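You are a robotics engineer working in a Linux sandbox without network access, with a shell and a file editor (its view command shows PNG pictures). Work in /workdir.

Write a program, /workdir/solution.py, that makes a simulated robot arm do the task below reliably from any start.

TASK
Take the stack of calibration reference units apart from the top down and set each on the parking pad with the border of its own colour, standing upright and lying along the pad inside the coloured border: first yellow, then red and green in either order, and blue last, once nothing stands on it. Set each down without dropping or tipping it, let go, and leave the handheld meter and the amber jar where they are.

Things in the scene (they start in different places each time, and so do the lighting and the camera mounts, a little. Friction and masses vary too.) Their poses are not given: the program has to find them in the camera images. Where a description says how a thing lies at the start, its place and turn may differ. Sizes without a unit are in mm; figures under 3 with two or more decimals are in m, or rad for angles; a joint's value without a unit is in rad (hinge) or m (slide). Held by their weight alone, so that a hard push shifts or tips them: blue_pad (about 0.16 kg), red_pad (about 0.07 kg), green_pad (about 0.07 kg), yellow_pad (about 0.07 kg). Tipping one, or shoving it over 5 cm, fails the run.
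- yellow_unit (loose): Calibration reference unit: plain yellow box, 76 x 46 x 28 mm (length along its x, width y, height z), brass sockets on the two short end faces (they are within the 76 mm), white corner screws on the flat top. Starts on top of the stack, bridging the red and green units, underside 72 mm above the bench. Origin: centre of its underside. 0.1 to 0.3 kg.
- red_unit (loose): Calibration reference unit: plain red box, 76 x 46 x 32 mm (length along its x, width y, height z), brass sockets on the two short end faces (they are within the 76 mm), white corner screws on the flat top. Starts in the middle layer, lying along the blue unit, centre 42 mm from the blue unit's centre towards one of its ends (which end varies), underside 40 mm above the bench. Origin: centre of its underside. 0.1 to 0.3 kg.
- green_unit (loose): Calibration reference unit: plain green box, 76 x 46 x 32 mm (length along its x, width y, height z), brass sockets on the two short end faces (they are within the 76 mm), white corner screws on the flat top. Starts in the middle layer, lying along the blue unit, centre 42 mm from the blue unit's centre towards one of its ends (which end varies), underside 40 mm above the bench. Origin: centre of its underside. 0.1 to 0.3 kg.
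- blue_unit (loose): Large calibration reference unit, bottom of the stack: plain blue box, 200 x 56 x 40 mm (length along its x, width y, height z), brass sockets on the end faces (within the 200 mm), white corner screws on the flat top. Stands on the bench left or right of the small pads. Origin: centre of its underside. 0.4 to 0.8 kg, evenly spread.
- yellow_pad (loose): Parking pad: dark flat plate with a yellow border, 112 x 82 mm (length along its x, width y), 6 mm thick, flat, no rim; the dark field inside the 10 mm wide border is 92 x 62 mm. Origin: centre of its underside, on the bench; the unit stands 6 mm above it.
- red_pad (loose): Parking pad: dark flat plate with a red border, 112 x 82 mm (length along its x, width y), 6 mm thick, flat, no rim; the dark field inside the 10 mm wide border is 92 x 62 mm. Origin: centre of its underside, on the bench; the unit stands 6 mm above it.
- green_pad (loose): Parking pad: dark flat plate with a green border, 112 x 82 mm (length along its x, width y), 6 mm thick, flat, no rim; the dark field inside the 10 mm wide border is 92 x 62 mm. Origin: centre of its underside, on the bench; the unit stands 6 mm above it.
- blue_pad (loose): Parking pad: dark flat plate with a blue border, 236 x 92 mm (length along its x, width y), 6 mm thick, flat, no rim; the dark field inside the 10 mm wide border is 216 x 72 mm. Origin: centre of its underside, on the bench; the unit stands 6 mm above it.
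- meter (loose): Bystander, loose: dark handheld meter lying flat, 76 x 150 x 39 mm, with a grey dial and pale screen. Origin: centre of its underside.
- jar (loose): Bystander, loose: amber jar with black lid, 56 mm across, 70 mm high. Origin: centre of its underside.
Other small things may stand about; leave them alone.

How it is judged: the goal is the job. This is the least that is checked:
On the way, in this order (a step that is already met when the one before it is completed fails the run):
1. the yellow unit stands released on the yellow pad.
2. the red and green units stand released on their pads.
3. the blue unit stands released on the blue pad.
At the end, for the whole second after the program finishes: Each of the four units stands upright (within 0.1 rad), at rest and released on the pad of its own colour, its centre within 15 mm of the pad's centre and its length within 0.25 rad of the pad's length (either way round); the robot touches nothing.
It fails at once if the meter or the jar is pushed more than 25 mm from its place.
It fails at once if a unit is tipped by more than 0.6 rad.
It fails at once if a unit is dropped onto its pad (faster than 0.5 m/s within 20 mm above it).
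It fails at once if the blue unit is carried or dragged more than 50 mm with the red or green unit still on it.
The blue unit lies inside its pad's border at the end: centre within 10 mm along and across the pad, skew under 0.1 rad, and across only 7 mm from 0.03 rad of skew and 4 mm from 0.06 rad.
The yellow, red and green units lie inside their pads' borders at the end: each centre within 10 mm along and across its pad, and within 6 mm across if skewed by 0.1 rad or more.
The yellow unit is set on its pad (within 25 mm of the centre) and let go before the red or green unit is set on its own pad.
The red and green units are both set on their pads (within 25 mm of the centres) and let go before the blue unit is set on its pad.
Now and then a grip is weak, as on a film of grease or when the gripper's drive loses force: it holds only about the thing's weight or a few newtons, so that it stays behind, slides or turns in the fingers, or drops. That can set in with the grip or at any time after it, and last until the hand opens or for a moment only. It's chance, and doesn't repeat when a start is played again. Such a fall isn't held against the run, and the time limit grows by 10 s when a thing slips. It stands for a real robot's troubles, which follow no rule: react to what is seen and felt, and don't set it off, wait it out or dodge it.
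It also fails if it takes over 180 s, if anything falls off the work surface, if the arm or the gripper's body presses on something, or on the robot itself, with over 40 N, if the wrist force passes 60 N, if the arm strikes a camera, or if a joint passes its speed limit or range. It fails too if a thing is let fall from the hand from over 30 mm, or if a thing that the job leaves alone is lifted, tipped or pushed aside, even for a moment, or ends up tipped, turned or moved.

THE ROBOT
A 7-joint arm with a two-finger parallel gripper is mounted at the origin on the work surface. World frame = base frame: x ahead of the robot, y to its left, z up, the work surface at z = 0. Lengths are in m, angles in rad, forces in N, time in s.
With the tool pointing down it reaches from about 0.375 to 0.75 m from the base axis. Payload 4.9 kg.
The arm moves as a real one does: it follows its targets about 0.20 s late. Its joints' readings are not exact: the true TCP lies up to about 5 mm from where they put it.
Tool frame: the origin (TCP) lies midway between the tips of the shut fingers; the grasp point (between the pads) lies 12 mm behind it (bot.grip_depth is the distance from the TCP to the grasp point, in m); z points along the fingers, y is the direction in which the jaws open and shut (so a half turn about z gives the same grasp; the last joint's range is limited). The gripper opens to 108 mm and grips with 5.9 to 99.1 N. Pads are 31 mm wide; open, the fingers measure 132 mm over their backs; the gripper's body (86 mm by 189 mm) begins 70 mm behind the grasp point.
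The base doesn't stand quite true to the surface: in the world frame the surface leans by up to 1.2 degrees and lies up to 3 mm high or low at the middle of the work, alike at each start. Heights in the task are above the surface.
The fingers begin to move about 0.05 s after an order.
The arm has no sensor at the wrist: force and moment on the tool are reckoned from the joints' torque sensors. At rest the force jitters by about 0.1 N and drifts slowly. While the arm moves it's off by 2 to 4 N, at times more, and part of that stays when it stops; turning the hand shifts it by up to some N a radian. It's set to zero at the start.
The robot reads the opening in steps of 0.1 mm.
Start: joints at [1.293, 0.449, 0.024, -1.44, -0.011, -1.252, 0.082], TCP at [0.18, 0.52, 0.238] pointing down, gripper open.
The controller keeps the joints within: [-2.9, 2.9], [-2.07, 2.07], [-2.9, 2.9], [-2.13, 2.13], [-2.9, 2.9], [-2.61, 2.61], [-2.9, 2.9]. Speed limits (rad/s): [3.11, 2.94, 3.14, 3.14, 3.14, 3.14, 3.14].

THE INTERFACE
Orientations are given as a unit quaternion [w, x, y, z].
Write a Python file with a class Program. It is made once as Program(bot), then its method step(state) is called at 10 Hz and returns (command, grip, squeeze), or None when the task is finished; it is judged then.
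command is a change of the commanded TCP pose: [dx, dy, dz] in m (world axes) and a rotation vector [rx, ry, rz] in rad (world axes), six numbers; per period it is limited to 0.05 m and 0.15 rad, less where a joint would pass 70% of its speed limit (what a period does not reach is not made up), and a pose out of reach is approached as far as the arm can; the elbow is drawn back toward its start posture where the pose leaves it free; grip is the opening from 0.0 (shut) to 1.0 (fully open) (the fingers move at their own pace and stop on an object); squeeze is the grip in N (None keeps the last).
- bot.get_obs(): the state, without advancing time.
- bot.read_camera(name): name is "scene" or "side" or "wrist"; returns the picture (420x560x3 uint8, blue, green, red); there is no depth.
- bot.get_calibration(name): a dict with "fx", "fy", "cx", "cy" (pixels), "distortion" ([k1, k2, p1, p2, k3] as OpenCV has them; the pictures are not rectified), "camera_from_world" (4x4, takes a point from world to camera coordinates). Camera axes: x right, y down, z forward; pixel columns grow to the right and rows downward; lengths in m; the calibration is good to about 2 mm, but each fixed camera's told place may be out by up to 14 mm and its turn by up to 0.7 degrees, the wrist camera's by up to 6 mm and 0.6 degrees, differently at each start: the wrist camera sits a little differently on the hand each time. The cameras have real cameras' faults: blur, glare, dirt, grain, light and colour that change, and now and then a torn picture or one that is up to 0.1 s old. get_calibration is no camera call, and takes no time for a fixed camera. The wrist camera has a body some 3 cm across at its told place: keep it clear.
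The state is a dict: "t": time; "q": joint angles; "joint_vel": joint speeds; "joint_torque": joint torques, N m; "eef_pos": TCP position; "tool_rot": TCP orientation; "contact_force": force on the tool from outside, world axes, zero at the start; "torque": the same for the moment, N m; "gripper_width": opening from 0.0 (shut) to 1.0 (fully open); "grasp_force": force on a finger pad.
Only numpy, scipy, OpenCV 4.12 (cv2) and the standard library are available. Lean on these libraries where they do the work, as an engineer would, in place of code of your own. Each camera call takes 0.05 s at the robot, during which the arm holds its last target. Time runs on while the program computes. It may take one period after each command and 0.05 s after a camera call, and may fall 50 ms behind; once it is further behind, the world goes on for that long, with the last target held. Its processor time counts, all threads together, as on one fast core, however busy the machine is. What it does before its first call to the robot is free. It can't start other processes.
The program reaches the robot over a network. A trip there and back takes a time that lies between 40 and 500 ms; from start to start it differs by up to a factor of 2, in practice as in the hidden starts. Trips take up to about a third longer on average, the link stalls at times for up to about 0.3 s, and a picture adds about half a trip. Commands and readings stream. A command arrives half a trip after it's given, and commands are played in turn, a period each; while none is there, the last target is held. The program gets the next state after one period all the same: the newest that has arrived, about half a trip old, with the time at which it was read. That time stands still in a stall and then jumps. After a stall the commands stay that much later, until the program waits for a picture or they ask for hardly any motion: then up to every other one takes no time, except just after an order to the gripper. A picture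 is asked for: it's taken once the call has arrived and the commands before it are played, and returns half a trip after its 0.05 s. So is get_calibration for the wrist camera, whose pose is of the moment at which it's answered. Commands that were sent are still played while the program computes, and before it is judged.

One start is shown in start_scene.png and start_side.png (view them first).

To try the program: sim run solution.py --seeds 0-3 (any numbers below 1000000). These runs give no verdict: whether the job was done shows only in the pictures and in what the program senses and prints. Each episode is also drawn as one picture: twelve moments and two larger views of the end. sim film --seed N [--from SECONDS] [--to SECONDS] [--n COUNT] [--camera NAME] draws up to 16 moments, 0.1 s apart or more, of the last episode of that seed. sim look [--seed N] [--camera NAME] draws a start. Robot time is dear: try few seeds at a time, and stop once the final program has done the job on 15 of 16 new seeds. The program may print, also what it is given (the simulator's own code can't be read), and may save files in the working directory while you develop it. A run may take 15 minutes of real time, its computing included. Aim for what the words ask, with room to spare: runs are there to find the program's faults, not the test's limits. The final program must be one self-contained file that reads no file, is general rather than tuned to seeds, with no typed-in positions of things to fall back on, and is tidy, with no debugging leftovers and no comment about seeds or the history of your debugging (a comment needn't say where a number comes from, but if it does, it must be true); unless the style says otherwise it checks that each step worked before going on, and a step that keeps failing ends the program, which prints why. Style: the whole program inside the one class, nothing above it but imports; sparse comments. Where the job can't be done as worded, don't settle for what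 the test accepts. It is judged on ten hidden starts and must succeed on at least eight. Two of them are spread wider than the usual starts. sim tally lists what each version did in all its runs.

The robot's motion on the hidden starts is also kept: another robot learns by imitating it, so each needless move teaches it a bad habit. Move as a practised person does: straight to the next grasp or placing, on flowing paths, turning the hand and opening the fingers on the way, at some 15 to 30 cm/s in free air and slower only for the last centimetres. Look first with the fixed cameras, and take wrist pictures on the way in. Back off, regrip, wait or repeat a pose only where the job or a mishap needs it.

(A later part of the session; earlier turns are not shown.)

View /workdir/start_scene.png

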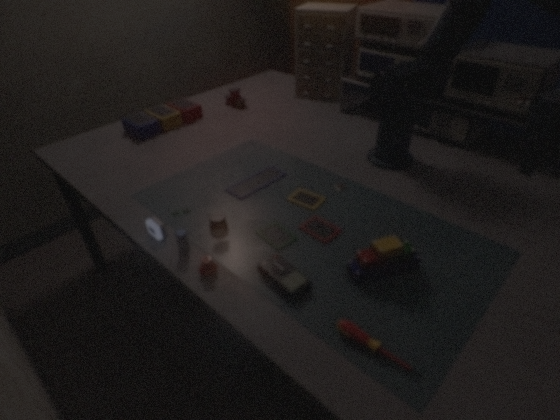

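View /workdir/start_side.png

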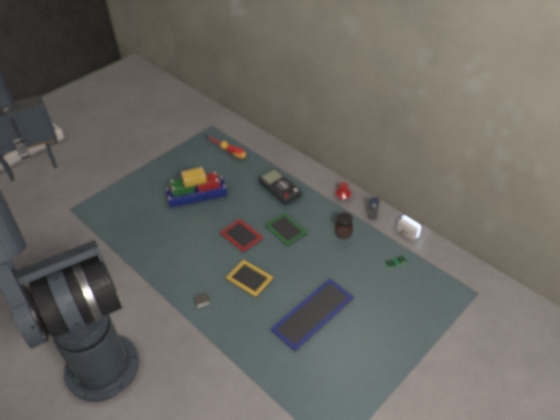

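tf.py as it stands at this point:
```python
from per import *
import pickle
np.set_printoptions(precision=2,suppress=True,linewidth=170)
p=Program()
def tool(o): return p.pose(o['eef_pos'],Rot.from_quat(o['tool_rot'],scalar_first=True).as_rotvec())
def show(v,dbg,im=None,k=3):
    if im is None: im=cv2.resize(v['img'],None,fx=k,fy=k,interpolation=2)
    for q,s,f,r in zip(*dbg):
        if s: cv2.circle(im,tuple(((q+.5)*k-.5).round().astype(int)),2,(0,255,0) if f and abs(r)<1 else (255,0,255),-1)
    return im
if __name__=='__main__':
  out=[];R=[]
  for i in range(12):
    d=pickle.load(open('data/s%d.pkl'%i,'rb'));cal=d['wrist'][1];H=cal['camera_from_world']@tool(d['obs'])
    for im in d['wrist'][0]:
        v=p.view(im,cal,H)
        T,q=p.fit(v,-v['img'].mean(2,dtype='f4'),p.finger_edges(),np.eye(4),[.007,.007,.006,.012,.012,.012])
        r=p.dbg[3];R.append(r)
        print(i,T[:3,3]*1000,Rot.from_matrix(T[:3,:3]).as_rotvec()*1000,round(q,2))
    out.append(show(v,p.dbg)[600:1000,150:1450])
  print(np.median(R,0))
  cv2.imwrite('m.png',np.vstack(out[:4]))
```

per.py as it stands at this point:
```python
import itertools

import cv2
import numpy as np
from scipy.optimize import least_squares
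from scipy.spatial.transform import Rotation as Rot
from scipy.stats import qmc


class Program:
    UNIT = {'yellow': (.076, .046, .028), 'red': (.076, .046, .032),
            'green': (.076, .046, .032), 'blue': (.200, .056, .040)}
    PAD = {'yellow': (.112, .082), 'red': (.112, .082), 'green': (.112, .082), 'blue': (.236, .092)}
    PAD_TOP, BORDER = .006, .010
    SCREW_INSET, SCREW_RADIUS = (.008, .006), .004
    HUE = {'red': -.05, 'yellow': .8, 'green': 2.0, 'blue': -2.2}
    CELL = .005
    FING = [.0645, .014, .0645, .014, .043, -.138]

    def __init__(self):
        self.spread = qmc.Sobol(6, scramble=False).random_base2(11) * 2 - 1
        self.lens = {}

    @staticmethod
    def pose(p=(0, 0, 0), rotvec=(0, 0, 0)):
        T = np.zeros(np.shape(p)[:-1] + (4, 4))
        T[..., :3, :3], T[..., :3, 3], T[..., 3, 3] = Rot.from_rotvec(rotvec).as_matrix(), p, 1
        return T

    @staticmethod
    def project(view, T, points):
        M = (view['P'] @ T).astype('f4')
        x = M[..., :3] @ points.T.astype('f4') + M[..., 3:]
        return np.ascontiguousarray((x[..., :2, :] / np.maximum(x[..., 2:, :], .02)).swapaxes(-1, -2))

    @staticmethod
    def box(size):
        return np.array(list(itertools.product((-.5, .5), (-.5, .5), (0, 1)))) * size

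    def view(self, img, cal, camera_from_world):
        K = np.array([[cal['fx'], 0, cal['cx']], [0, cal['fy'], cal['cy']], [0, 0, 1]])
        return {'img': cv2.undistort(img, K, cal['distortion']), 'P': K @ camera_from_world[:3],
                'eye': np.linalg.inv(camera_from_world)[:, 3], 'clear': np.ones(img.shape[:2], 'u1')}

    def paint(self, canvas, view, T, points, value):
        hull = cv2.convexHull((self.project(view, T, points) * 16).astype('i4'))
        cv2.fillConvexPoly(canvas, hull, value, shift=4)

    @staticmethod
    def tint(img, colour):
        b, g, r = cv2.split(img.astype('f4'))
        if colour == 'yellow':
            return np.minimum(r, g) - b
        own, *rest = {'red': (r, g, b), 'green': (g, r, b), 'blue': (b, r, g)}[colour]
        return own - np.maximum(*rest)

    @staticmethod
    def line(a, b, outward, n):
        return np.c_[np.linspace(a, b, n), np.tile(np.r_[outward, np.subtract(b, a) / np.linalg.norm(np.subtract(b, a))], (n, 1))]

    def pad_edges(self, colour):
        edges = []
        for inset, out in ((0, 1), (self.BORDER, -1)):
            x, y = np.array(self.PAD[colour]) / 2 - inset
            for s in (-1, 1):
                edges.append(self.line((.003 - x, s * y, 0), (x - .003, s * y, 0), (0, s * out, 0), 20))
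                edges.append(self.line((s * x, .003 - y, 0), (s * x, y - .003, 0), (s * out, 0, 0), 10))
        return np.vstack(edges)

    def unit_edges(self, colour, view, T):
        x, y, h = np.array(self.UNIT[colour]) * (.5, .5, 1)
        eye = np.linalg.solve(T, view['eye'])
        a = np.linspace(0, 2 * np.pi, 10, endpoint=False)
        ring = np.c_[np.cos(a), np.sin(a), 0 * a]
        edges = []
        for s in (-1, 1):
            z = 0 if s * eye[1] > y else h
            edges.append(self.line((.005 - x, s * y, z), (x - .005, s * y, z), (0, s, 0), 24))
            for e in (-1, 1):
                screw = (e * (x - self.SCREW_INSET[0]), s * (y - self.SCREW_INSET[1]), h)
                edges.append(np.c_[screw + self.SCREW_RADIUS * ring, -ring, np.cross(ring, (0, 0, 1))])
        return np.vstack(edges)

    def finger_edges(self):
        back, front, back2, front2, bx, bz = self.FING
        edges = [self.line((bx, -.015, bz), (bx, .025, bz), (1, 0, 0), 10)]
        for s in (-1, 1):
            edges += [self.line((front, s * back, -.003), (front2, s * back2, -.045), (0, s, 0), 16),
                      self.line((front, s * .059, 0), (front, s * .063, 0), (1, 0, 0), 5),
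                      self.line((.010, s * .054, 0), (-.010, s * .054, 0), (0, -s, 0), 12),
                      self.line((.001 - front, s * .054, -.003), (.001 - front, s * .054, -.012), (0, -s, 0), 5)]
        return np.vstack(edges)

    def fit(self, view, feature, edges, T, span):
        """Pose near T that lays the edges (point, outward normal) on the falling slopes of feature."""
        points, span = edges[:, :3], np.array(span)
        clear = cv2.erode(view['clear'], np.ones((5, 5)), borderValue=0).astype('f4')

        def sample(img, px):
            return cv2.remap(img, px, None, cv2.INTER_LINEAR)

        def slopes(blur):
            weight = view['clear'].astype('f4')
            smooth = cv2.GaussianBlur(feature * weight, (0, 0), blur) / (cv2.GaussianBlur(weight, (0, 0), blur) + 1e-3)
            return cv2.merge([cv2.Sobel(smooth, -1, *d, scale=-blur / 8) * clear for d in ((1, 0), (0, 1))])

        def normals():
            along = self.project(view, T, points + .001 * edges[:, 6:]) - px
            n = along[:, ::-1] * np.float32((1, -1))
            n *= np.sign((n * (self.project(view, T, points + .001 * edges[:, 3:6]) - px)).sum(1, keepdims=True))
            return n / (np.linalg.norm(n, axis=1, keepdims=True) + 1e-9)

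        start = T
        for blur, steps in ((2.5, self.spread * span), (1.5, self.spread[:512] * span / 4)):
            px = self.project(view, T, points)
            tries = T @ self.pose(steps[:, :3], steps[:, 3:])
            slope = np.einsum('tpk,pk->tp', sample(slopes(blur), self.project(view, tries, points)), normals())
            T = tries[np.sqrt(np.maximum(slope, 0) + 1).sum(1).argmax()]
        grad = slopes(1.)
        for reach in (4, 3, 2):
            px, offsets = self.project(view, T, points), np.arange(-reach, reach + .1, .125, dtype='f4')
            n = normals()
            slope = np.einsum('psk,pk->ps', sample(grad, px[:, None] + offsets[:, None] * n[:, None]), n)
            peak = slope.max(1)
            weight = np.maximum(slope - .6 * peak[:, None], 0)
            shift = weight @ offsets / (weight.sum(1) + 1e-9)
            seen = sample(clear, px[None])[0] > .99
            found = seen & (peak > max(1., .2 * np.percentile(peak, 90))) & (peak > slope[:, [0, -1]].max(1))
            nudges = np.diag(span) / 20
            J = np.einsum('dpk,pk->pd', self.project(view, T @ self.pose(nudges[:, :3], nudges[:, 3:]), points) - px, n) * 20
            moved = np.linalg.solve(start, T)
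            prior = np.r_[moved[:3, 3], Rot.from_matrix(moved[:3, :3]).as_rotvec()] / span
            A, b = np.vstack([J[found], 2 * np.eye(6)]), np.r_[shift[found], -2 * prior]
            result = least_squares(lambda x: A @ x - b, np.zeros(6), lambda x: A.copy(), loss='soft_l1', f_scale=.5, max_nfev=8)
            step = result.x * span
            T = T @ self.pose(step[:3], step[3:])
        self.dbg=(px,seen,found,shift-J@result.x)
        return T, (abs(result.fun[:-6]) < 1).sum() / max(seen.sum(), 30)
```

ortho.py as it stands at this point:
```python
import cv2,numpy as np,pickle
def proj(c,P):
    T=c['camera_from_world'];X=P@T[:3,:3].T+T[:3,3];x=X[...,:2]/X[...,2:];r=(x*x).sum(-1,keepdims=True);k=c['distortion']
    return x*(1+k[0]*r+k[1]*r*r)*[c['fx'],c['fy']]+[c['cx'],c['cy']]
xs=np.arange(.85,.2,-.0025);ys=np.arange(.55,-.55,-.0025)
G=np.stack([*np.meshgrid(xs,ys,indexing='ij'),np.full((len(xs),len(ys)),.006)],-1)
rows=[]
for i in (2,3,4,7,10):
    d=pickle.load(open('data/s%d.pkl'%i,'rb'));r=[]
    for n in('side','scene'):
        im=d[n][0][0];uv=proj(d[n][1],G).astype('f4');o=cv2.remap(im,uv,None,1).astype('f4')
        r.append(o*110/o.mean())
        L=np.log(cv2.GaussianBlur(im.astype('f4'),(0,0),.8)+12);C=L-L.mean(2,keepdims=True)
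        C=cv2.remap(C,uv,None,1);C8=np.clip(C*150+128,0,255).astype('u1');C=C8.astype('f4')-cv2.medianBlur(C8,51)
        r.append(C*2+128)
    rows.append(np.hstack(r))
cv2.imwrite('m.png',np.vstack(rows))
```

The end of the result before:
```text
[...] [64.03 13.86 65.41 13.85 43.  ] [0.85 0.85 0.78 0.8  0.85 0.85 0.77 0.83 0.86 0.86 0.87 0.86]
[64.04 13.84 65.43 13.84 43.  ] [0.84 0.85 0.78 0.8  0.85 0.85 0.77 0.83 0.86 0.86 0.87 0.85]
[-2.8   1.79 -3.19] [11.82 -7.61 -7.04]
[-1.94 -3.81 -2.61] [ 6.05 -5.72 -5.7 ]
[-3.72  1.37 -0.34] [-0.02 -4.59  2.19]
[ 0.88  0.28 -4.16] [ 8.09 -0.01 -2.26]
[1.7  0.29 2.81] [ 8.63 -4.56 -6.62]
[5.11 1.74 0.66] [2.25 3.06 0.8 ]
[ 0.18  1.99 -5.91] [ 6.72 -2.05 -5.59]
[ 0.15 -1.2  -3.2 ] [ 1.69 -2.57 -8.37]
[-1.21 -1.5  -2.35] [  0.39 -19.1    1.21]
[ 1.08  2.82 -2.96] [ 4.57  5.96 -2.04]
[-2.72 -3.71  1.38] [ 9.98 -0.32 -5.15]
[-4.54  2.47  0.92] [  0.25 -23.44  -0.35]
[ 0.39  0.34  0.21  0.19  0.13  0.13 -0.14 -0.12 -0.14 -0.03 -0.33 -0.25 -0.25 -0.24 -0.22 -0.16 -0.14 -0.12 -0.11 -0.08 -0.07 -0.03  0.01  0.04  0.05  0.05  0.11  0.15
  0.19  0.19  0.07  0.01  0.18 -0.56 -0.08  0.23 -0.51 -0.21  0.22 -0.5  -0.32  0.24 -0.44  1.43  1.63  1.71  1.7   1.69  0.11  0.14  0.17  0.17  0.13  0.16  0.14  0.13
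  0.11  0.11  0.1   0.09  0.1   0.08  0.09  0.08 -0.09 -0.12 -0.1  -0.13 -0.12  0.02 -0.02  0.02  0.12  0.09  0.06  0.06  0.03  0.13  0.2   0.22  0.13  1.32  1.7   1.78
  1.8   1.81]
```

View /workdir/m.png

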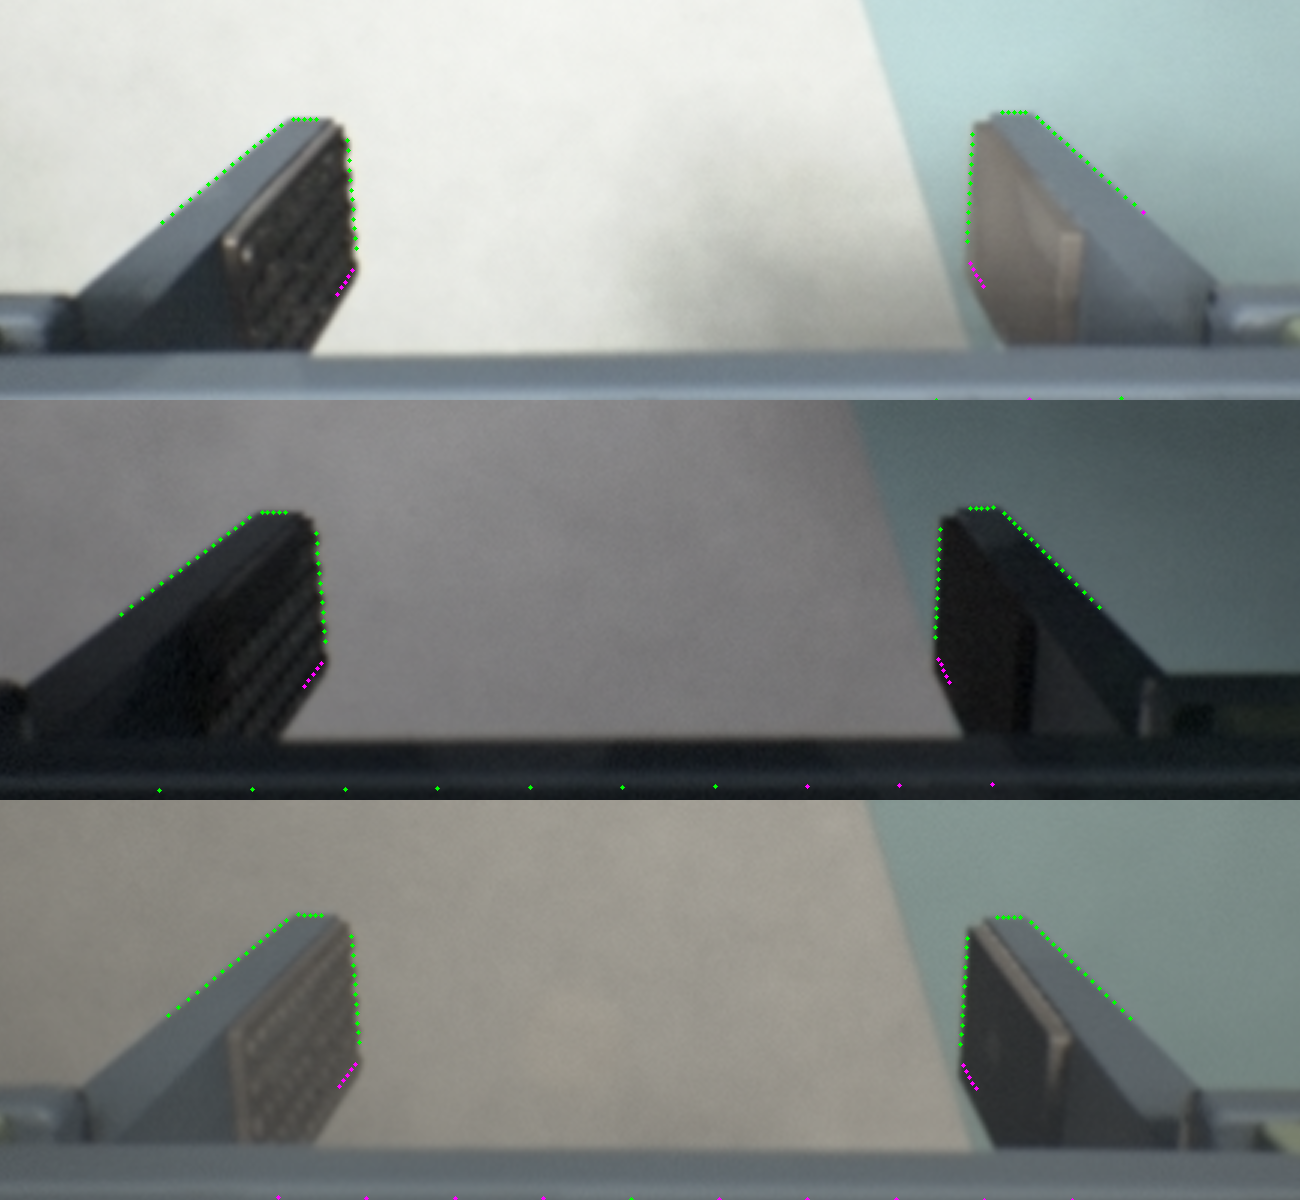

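```bash
cd /workdir; python3 - <<'E'
s=open('per.py').read()
a=s.index("        back, front, back2");b=s.index("        return np.vstack(edges)\n\n    def fit")
s=s[:a]+'''        edges = []
        for s in (-1, 1):
            edges += [self.line((.0155, s * .064, -.003), (.0155, s * .0654, -.045), (0, s, 0), 16),
                      self.line((.0155, s * .059, 0), (.0155, s * .063, 0), (1, 0, 0), 8),
                      self.line((.012, s * .054, 0), (-.010, s * .054, 0), (0, -s, 0), 12),
                      self.line((-.0135, s * .054, -.003), (-.0135, s * .054, -.012), (0, -s, 0), 5)]
'''+s[b:]
s=s.replace("    FING = [.0645, .014, .0645, .014, .043, -.138]\n","")
open('per.py','w').write(s)
E
cat > th.py <<'E'
from tf import *
import time
def handeye(im,cal,o):
    H=cal['camera_from_world']@tool(o);v=p.view(im,cal,H)
    T,q=p.fit(v,-v['img'].mean(2,dtype='f4'),p.finger_edges(),np.eye(4),[.009,.007,.007,.001,.001,.012])
    return H@T,T,q,v
if __name__=='__main__':
  rows=[]
  for i in range(12):
    d=pickle.load(open('data/s%d.pkl'%i,'rb'));H,T,q,v=handeye(d['wrist'][0][0],d['wrist'][1],d['obs'])
    g=v['img'][270:345,240:300].mean((1,2));r=270+np.diff(g).argmin()+.5
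    rows.append((v,T,r));print(i,T[:3,3]*1000,q,r)
  r=least_squares(lambda x:[p.project(v,T,np.array([[x[0]/1e3,0,x[1]/1e3]]))[0,1]-r for v,T,r in rows],[35,-120],diff_step=1e-3);print(r.x,r.fun)
  out=[]
  for s in (5,4):
    d=pickle.load(open('data/h%d.pkl'%s,'rb'));H,T,q,v=handeye(d['pics'][0][1],d['cal'],d['o'])
    for k,(tag,im,o,t,_) in enumerate(d['pics'][1:]):
        v=p.view(im,d['cal'],H@np.linalg.inv(tool(o)));v['clear'][280 if s==5 else 286:]=0
        _,q,a=d['T'][k//3]
        if tag=='stack':
            S=p.pose([*q[:2],0],[0,0,a]);v0=v;show_im=None
            for c,off in (('yellow',[0,0,.072]),('red',[.042,0,.04]),('blue',[0,0,0])):
                T0=S@p.pose(off);t=time.process_time()
                T,ql=p.fit(v,p.tint(v['img'],c),p.unit_edges(c,v,T0),T0,[.02,.02,.008,.01,.01,.15])
                print(s,c,T[:3,3]*1000,Rot.from_matrix(T[:3,:3]).as_euler('xyz')*1000,round(ql,2),round(time.process_time()-t,3));show_im=show(v,p.dbg,show_im)
                if k%3==2: print(p.dbg[3])
        else:
            T0=p.pose([*q[:2],.006],[0,0,a]);t=time.process_time()
            T,ql=p.fit(v,p.tint(v['img'],tag),p.pad_edges(tag),T0,[.02,.02,.008,.04,.04,.15]);show_im=show(v,p.dbg)
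            print(s,'pad',tag,T[:3,3]*1000,T[:3,2]*1000,round(ql,2),round(time.process_time()-t,3))
        if k in(2,5,14): out.append(show_im[50:950,550:1150])
  cv2.imwrite('m.png',np.vstack([np.hstack(out[:3]),np.hstack(out[3:])]))
E
python3 th.py
```

View /workdir/m.png

```text
0 [-4.3   1.67 -3.45] 0.9146341463414634 316.5
1 [-3.46 -3.86 -2.82] 0.9512195121951219 312.5
2 [-5.29  1.37 -0.41] 0.9512195121951219 315.5
3 [-0.79  0.2  -4.11] 1.0 305.5
4 [0.13 0.22 2.67] 0.9390243902439024 290.5
5 [3.39 1.71 0.82] 0.9390243902439024 283.5
6 [-1.45  1.93 -5.95] 0.9390243902439024 311.5
7 [-1.48 -1.22 -3.22] 0.9390243902439024 304.5
8 [-2.47 -1.49 -2.76] 0.9390243902439024 309.5
9 [-0.71  2.76 -2.75] 0.9390243902439024 323.5
10 [-4.34 -3.8   1.27] 0.9390243902439024 309.5
11 [-5.7   2.46  0.41] 0.9512195121951219 314.5
[ 21.13 -89.83] [  1.33   1.55   0.14   2.16   3.06   2.53   1.66   3.81   1.26 -18.45   0.26   0.9 ]
5 yellow [ 570.14 -323.89   64.75] [  -0.07   -1.63 -468.12] 0.86 0.038
5 red [ 607.83 -341.81   38.24] [  -0.07    0.24 -510.21] 0.57 0.038
5 blue [ 572.87 -322.76   -1.28] [  -0.04   -0.09 -481.96] 0.65 0.039
5 yellow [ 564.81 -313.72   63.85] [  -0.02   -3.21 -438.83] 0.88 0.036
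5 red [ 613.48 -336.52   35.91] [   0.04   -0.04 -451.42] 0.45 0.036
5 blue [ 567.63 -311.58   -1.27] [  -0.09    0.01 -465.4 ] 0.55 0.034
5 yellow [ 565.   -313.18   65.09] [   0.01   -2.72 -437.82] 0.85 0.035
[ 0.61  1.13  0.91  0.3   0.05  0.03  0.03  0.03  0.01 -0.02  0.03  0.08  0.08  0.06  0.09  0.11  0.2   0.18  0.17  0.15  0.44  1.05  1.31  0.9  -0.57 -0.27  0.18  0.59
  1.23  1.55  1.29  1.21  0.88 -0.44  0.94  0.74  0.31  0.24  0.02 -0.28 -0.41  0.59  0.72  0.51  0.45  1.03  0.87  0.32  0.04  0.02  0.02  0.02  0.02  0.01  0.06  0.08
  0.11  0.15  0.18  0.17  0.16  0.17  0.22  0.24  0.41  0.88  1.13  0.78 -0.65 -0.49  0.85  1.18  1.37  1.49  1.08  0.49  0.1  -0.36  0.86  0.67  0.9   0.85 -0.25 -0.24
 -0.03  0.21  0.37  0.66]
5 red [ 613.5  -335.8    36.99] [   0.07   -0.06 -464.52] 0.44 0.036
[ 1.26  1.45 -0.5  -0.46  1.42  1.03  0.46 -0.09 -0.18 -0.13 -0.18 -0.22 -0.28 -0.34 -0.36 -0.35 -0.21  0.22  0.59  0.25 -0.68  0.38  0.43  0.48 -1.18 -0.04  1.09  1.06
  1.11  1.33  1.12 -0.48 -1.07 -1.22 -0.47  1.17  0.45  0.34  0.33 -0.2  -1.5  -2.07 -1.93 -0.77  1.97  2.15  2.19  2.04  1.42 -0.08 -0.37 -0.33 -0.28 -0.26 -0.22 -0.2
 -0.15 -0.12 -0.08  0.01  0.23  0.63  0.75  0.4  -0.54 -1.45 -1.39  0.45 -1.6  -1.86 -0.44  0.24  0.82  1.53  1.89  1.71  0.65 -0.75 -0.75 -0.97  0.16  0.38 -1.06 -0.15
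 -0.22 -0.55 -1.71 -0.46]
5 blue [ 567.93 -310.97   -0.71] [  -0.1     0.   -466.28] 0.55 0.033
[ 0.32  0.3   0.29  0.27  0.26  0.1  -0.44  0.21  0.19  0.18  0.16  0.14  0.12  0.11 -0.93  0.07  0.05  0.03  0.02 -0.   -0.02  1.16  0.11  0.93 -0.24 -0.02  0.23  0.39
  0.38  0.24  0.02 -0.22 -0.38 -0.38 -0.01  0.2  -0.06  0.4   0.63  0.67  0.61  0.88  0.54 -0.12 -0.38 -0.37 -0.35 -1.97 -1.88  0.98  1.26  1.13  1.5   1.65  1.69  1.79
  1.81 -0.17 -0.15 -0.03 -0.27 -0.07  0.22  0.34  0.41 -0.38  0.08  0.92 -0.15  0.08  0.3   0.4   0.34  0.16 -0.07 -0.29 -0.4  -0.33  0.89  0.72  0.84  0.83  0.16 -0.06
 -0.    0.08  0.22  0.83]
5 pad yellow [463.16 -59.68   5.78] [ -3.79   3.68 999.99] 1.0 0.044
5 pad yellow [465.76 -65.96   6.52] [  -2.11   -2.34 1000.  ] 1.0 0.046
5 pad yellow [466.05 -66.25   6.54] [ -1.85  -2.58 999.99] 1.0 0.043
5 pad red [539.93  89.29   7.95] [ -0.85  14.53 999.89] 1.0 0.048
5 pad red [535.51  81.02   6.93] [ -5.16   0.19 999.99] 1.0 0.047
5 pad red [535.46  80.63   7.1 ] [ -7.88   0.14 999.97] 1.0 0.044
5 pad green [699.09 -23.1    7.13] [ -0.77 -19.47 999.81] 1.0 0.045
5 pad green [689.73 -16.84   7.19] [  -2.91    0.21 1000.  ] 1.0 0.044
5 pad green [689.65 -16.27   7.56] [ -3.92   1.49 999.99] 1.0 0.044
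5 pad blue [495.13 357.9    7.29] [-10.42  -1.14 999.95] 1.0 0.043
5 pad blue [500.51 348.54   7.09] [-11.55   2.59 999.93] 1.0 0.045
5 pad blue [500.63 348.42   7.12] [-12.43   2.85 999.92] 1.0 0.047
4 yellow [475.78 361.15  70.34] [ -0.09  -0.66 145.45] 0.82 0.034
4 red [515.25 369.78  37.97] [ -0.11   0.32 105.08] 0.61 0.035
4 blue [450.04 354.55  -0.53] [  0.1   -0.13 188.73] 0.23 0.032
4 yellow [467.39 367.44  69.7 ] [  0.22  -1.57 189.96] 0.81 0.033
4 red [506.38 377.62  41.47] [ -0.11   0.34 141.84] 0.59 0.033
4 blue [465.9  368.79  -1.75] [  0.03   0.03 165.24] 0.46 0.035
4 yellow [467.1  367.83  70.01] [  0.22  -1.85 190.59] 0.82 0.032
[ 0.72  1.07  1.02  0.51  0.16  0.19  0.19  0.16  0.14  0.15  0.2   0.22  0.2   0.18  0.18  0.15  0.06  0.08  0.07  0.12  0.33  0.89  0.99  0.47 -1.11 -0.86 -0.21  0.59
  1.43  1.96  1.98  1.31  0.76 -0.85  0.74  0.46  0.15 -0.02 -0.23 -0.48 -0.49  0.75  0.82  0.66  0.62  1.15  1.09  0.59  0.28  0.23  0.2   0.23  0.22  0.22  0.15  0.03
  0.05  0.06  0.03  0.01  0.06  0.13  0.16  0.18  0.45  1.06  1.22  0.75 -1.12 -0.95  0.7   1.25  1.5   1.91  1.53  0.65 -0.12 -0.79  0.87  0.61  0.77  0.72 -0.21 -0.29
 -0.12  0.13  0.27  0.6 ]
4 red [506.05 378.    42.47] [ -0.09   0.36 142.58] 0.58 0.034
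[-0.96 -0.49 -1.72 -1.52 -1.8  -1.97  0.   -1.96  0.    1.89  1.39  0.64  0.21  0.18  0.16  0.14  0.1   0.06  0.01 -0.06 -0.04  0.28  0.52  0.18 -0.01 -1.76 -2.   -1.77
  1.39 -1.55 -0.3   0.01 -0.   -0.01 -0.23 -0.74 -0.67 -0.24  0.15  0.3   0.49  1.17  1.03 -0.05  0.07  0.25  0.39  0.59  0.73  0.94  1.23  1.35  1.13 -0.01 -0.51 -0.6
 -0.57 -0.57 -0.55 -0.52 -0.45 -0.36 -0.27 -0.23  0.01  0.76  1.13  0.79 -1.71 -0.17  1.89  1.97  1.31  1.78  0.38  0.2  -1.3  -0.02  0.61  0.11  0.35  0.46 -0.25 -0.4
 -0.39 -0.23 -0.24  0.08]
4 blue [465.83 367.48  -1.56] [  0.05   0.24 187.42] 0.42 0.035
[ 0.32 -1.42 -1.43 -1.43 -1.43  1.51  0.25  0.24  0.22  0.21  0.2   0.19  2.08  1.81  1.7   1.46 -0.77 -0.66 -0.5  -0.36 -0.21 -0.17  0.4   1.    0.45 -0.04  0.22  0.39
  0.4   0.27  0.05 -0.21 -0.39  1.58  0.89  0.78  0.33  0.28  0.1  -0.3  -0.24  0.64  0.6   0.6  -0.39 -0.61 -2.18 -0.36 -2.2  -1.75 -0.36 -2.31 -0.3  -0.29 -0.27 -0.26
 -0.25 -2.24 -0.66 -0.42 -0.2  -0.19 -0.17 -0.16 -1.94 -2.03  0.12  1.19 -0.2  -1.34  0.3   0.42  0.37  0.2  -0.04 -0.29 -0.41 -0.37 -0.22 -0.42  0.39  0.91  0.69  0.81
  0.75  0.47  0.02 -0.08]
4 pad yellow [655.42 -76.97   9.23] [  1.41 -12.4  999.92] 0.91 0.049
4 pad yellow [651.3  -67.49  10.33] [  -0.56   -2.87 1000.  ] 1.0 0.05
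4 pad yellow [651.23 -67.13  10.42] [  -0.71   -2.66 1000.  ] 1.0 0.041
4 pad red [623.37 122.31   9.96] [ -2.03  14.38 999.89] 1.0 0.039
4 pad red [625.28 112.85   9.06] [ -3.6   -2.39 999.99] 1.0 0.042
4 pad red [625.12 112.14   8.83] [ -4.42  -3.84 999.98] 1.0 0.04
4 pad green [515.81 -52.15   5.02] [-13.01 -27.04 999.55] 1.0 0.047
4 pad green [521.95 -44.11   6.1 ] [ -8.15  -6.28 999.95] 1.0 0.043
4 pad green [522.09 -43.37   5.96] [ -8.31  -5.26 999.95] 1.0 0.043
4 pad blue [ 514.38 -336.42    3.37] [ -9.55   6.8  999.93] 1.0 0.043
4 pad blue [ 514.92 -327.86    3.71] [-12.74   3.57 999.91] 1.0 0.047
4 pad blue [ 515.09 -327.66    4.21] [-10.68   2.69 999.94] 1.0 0.046
```

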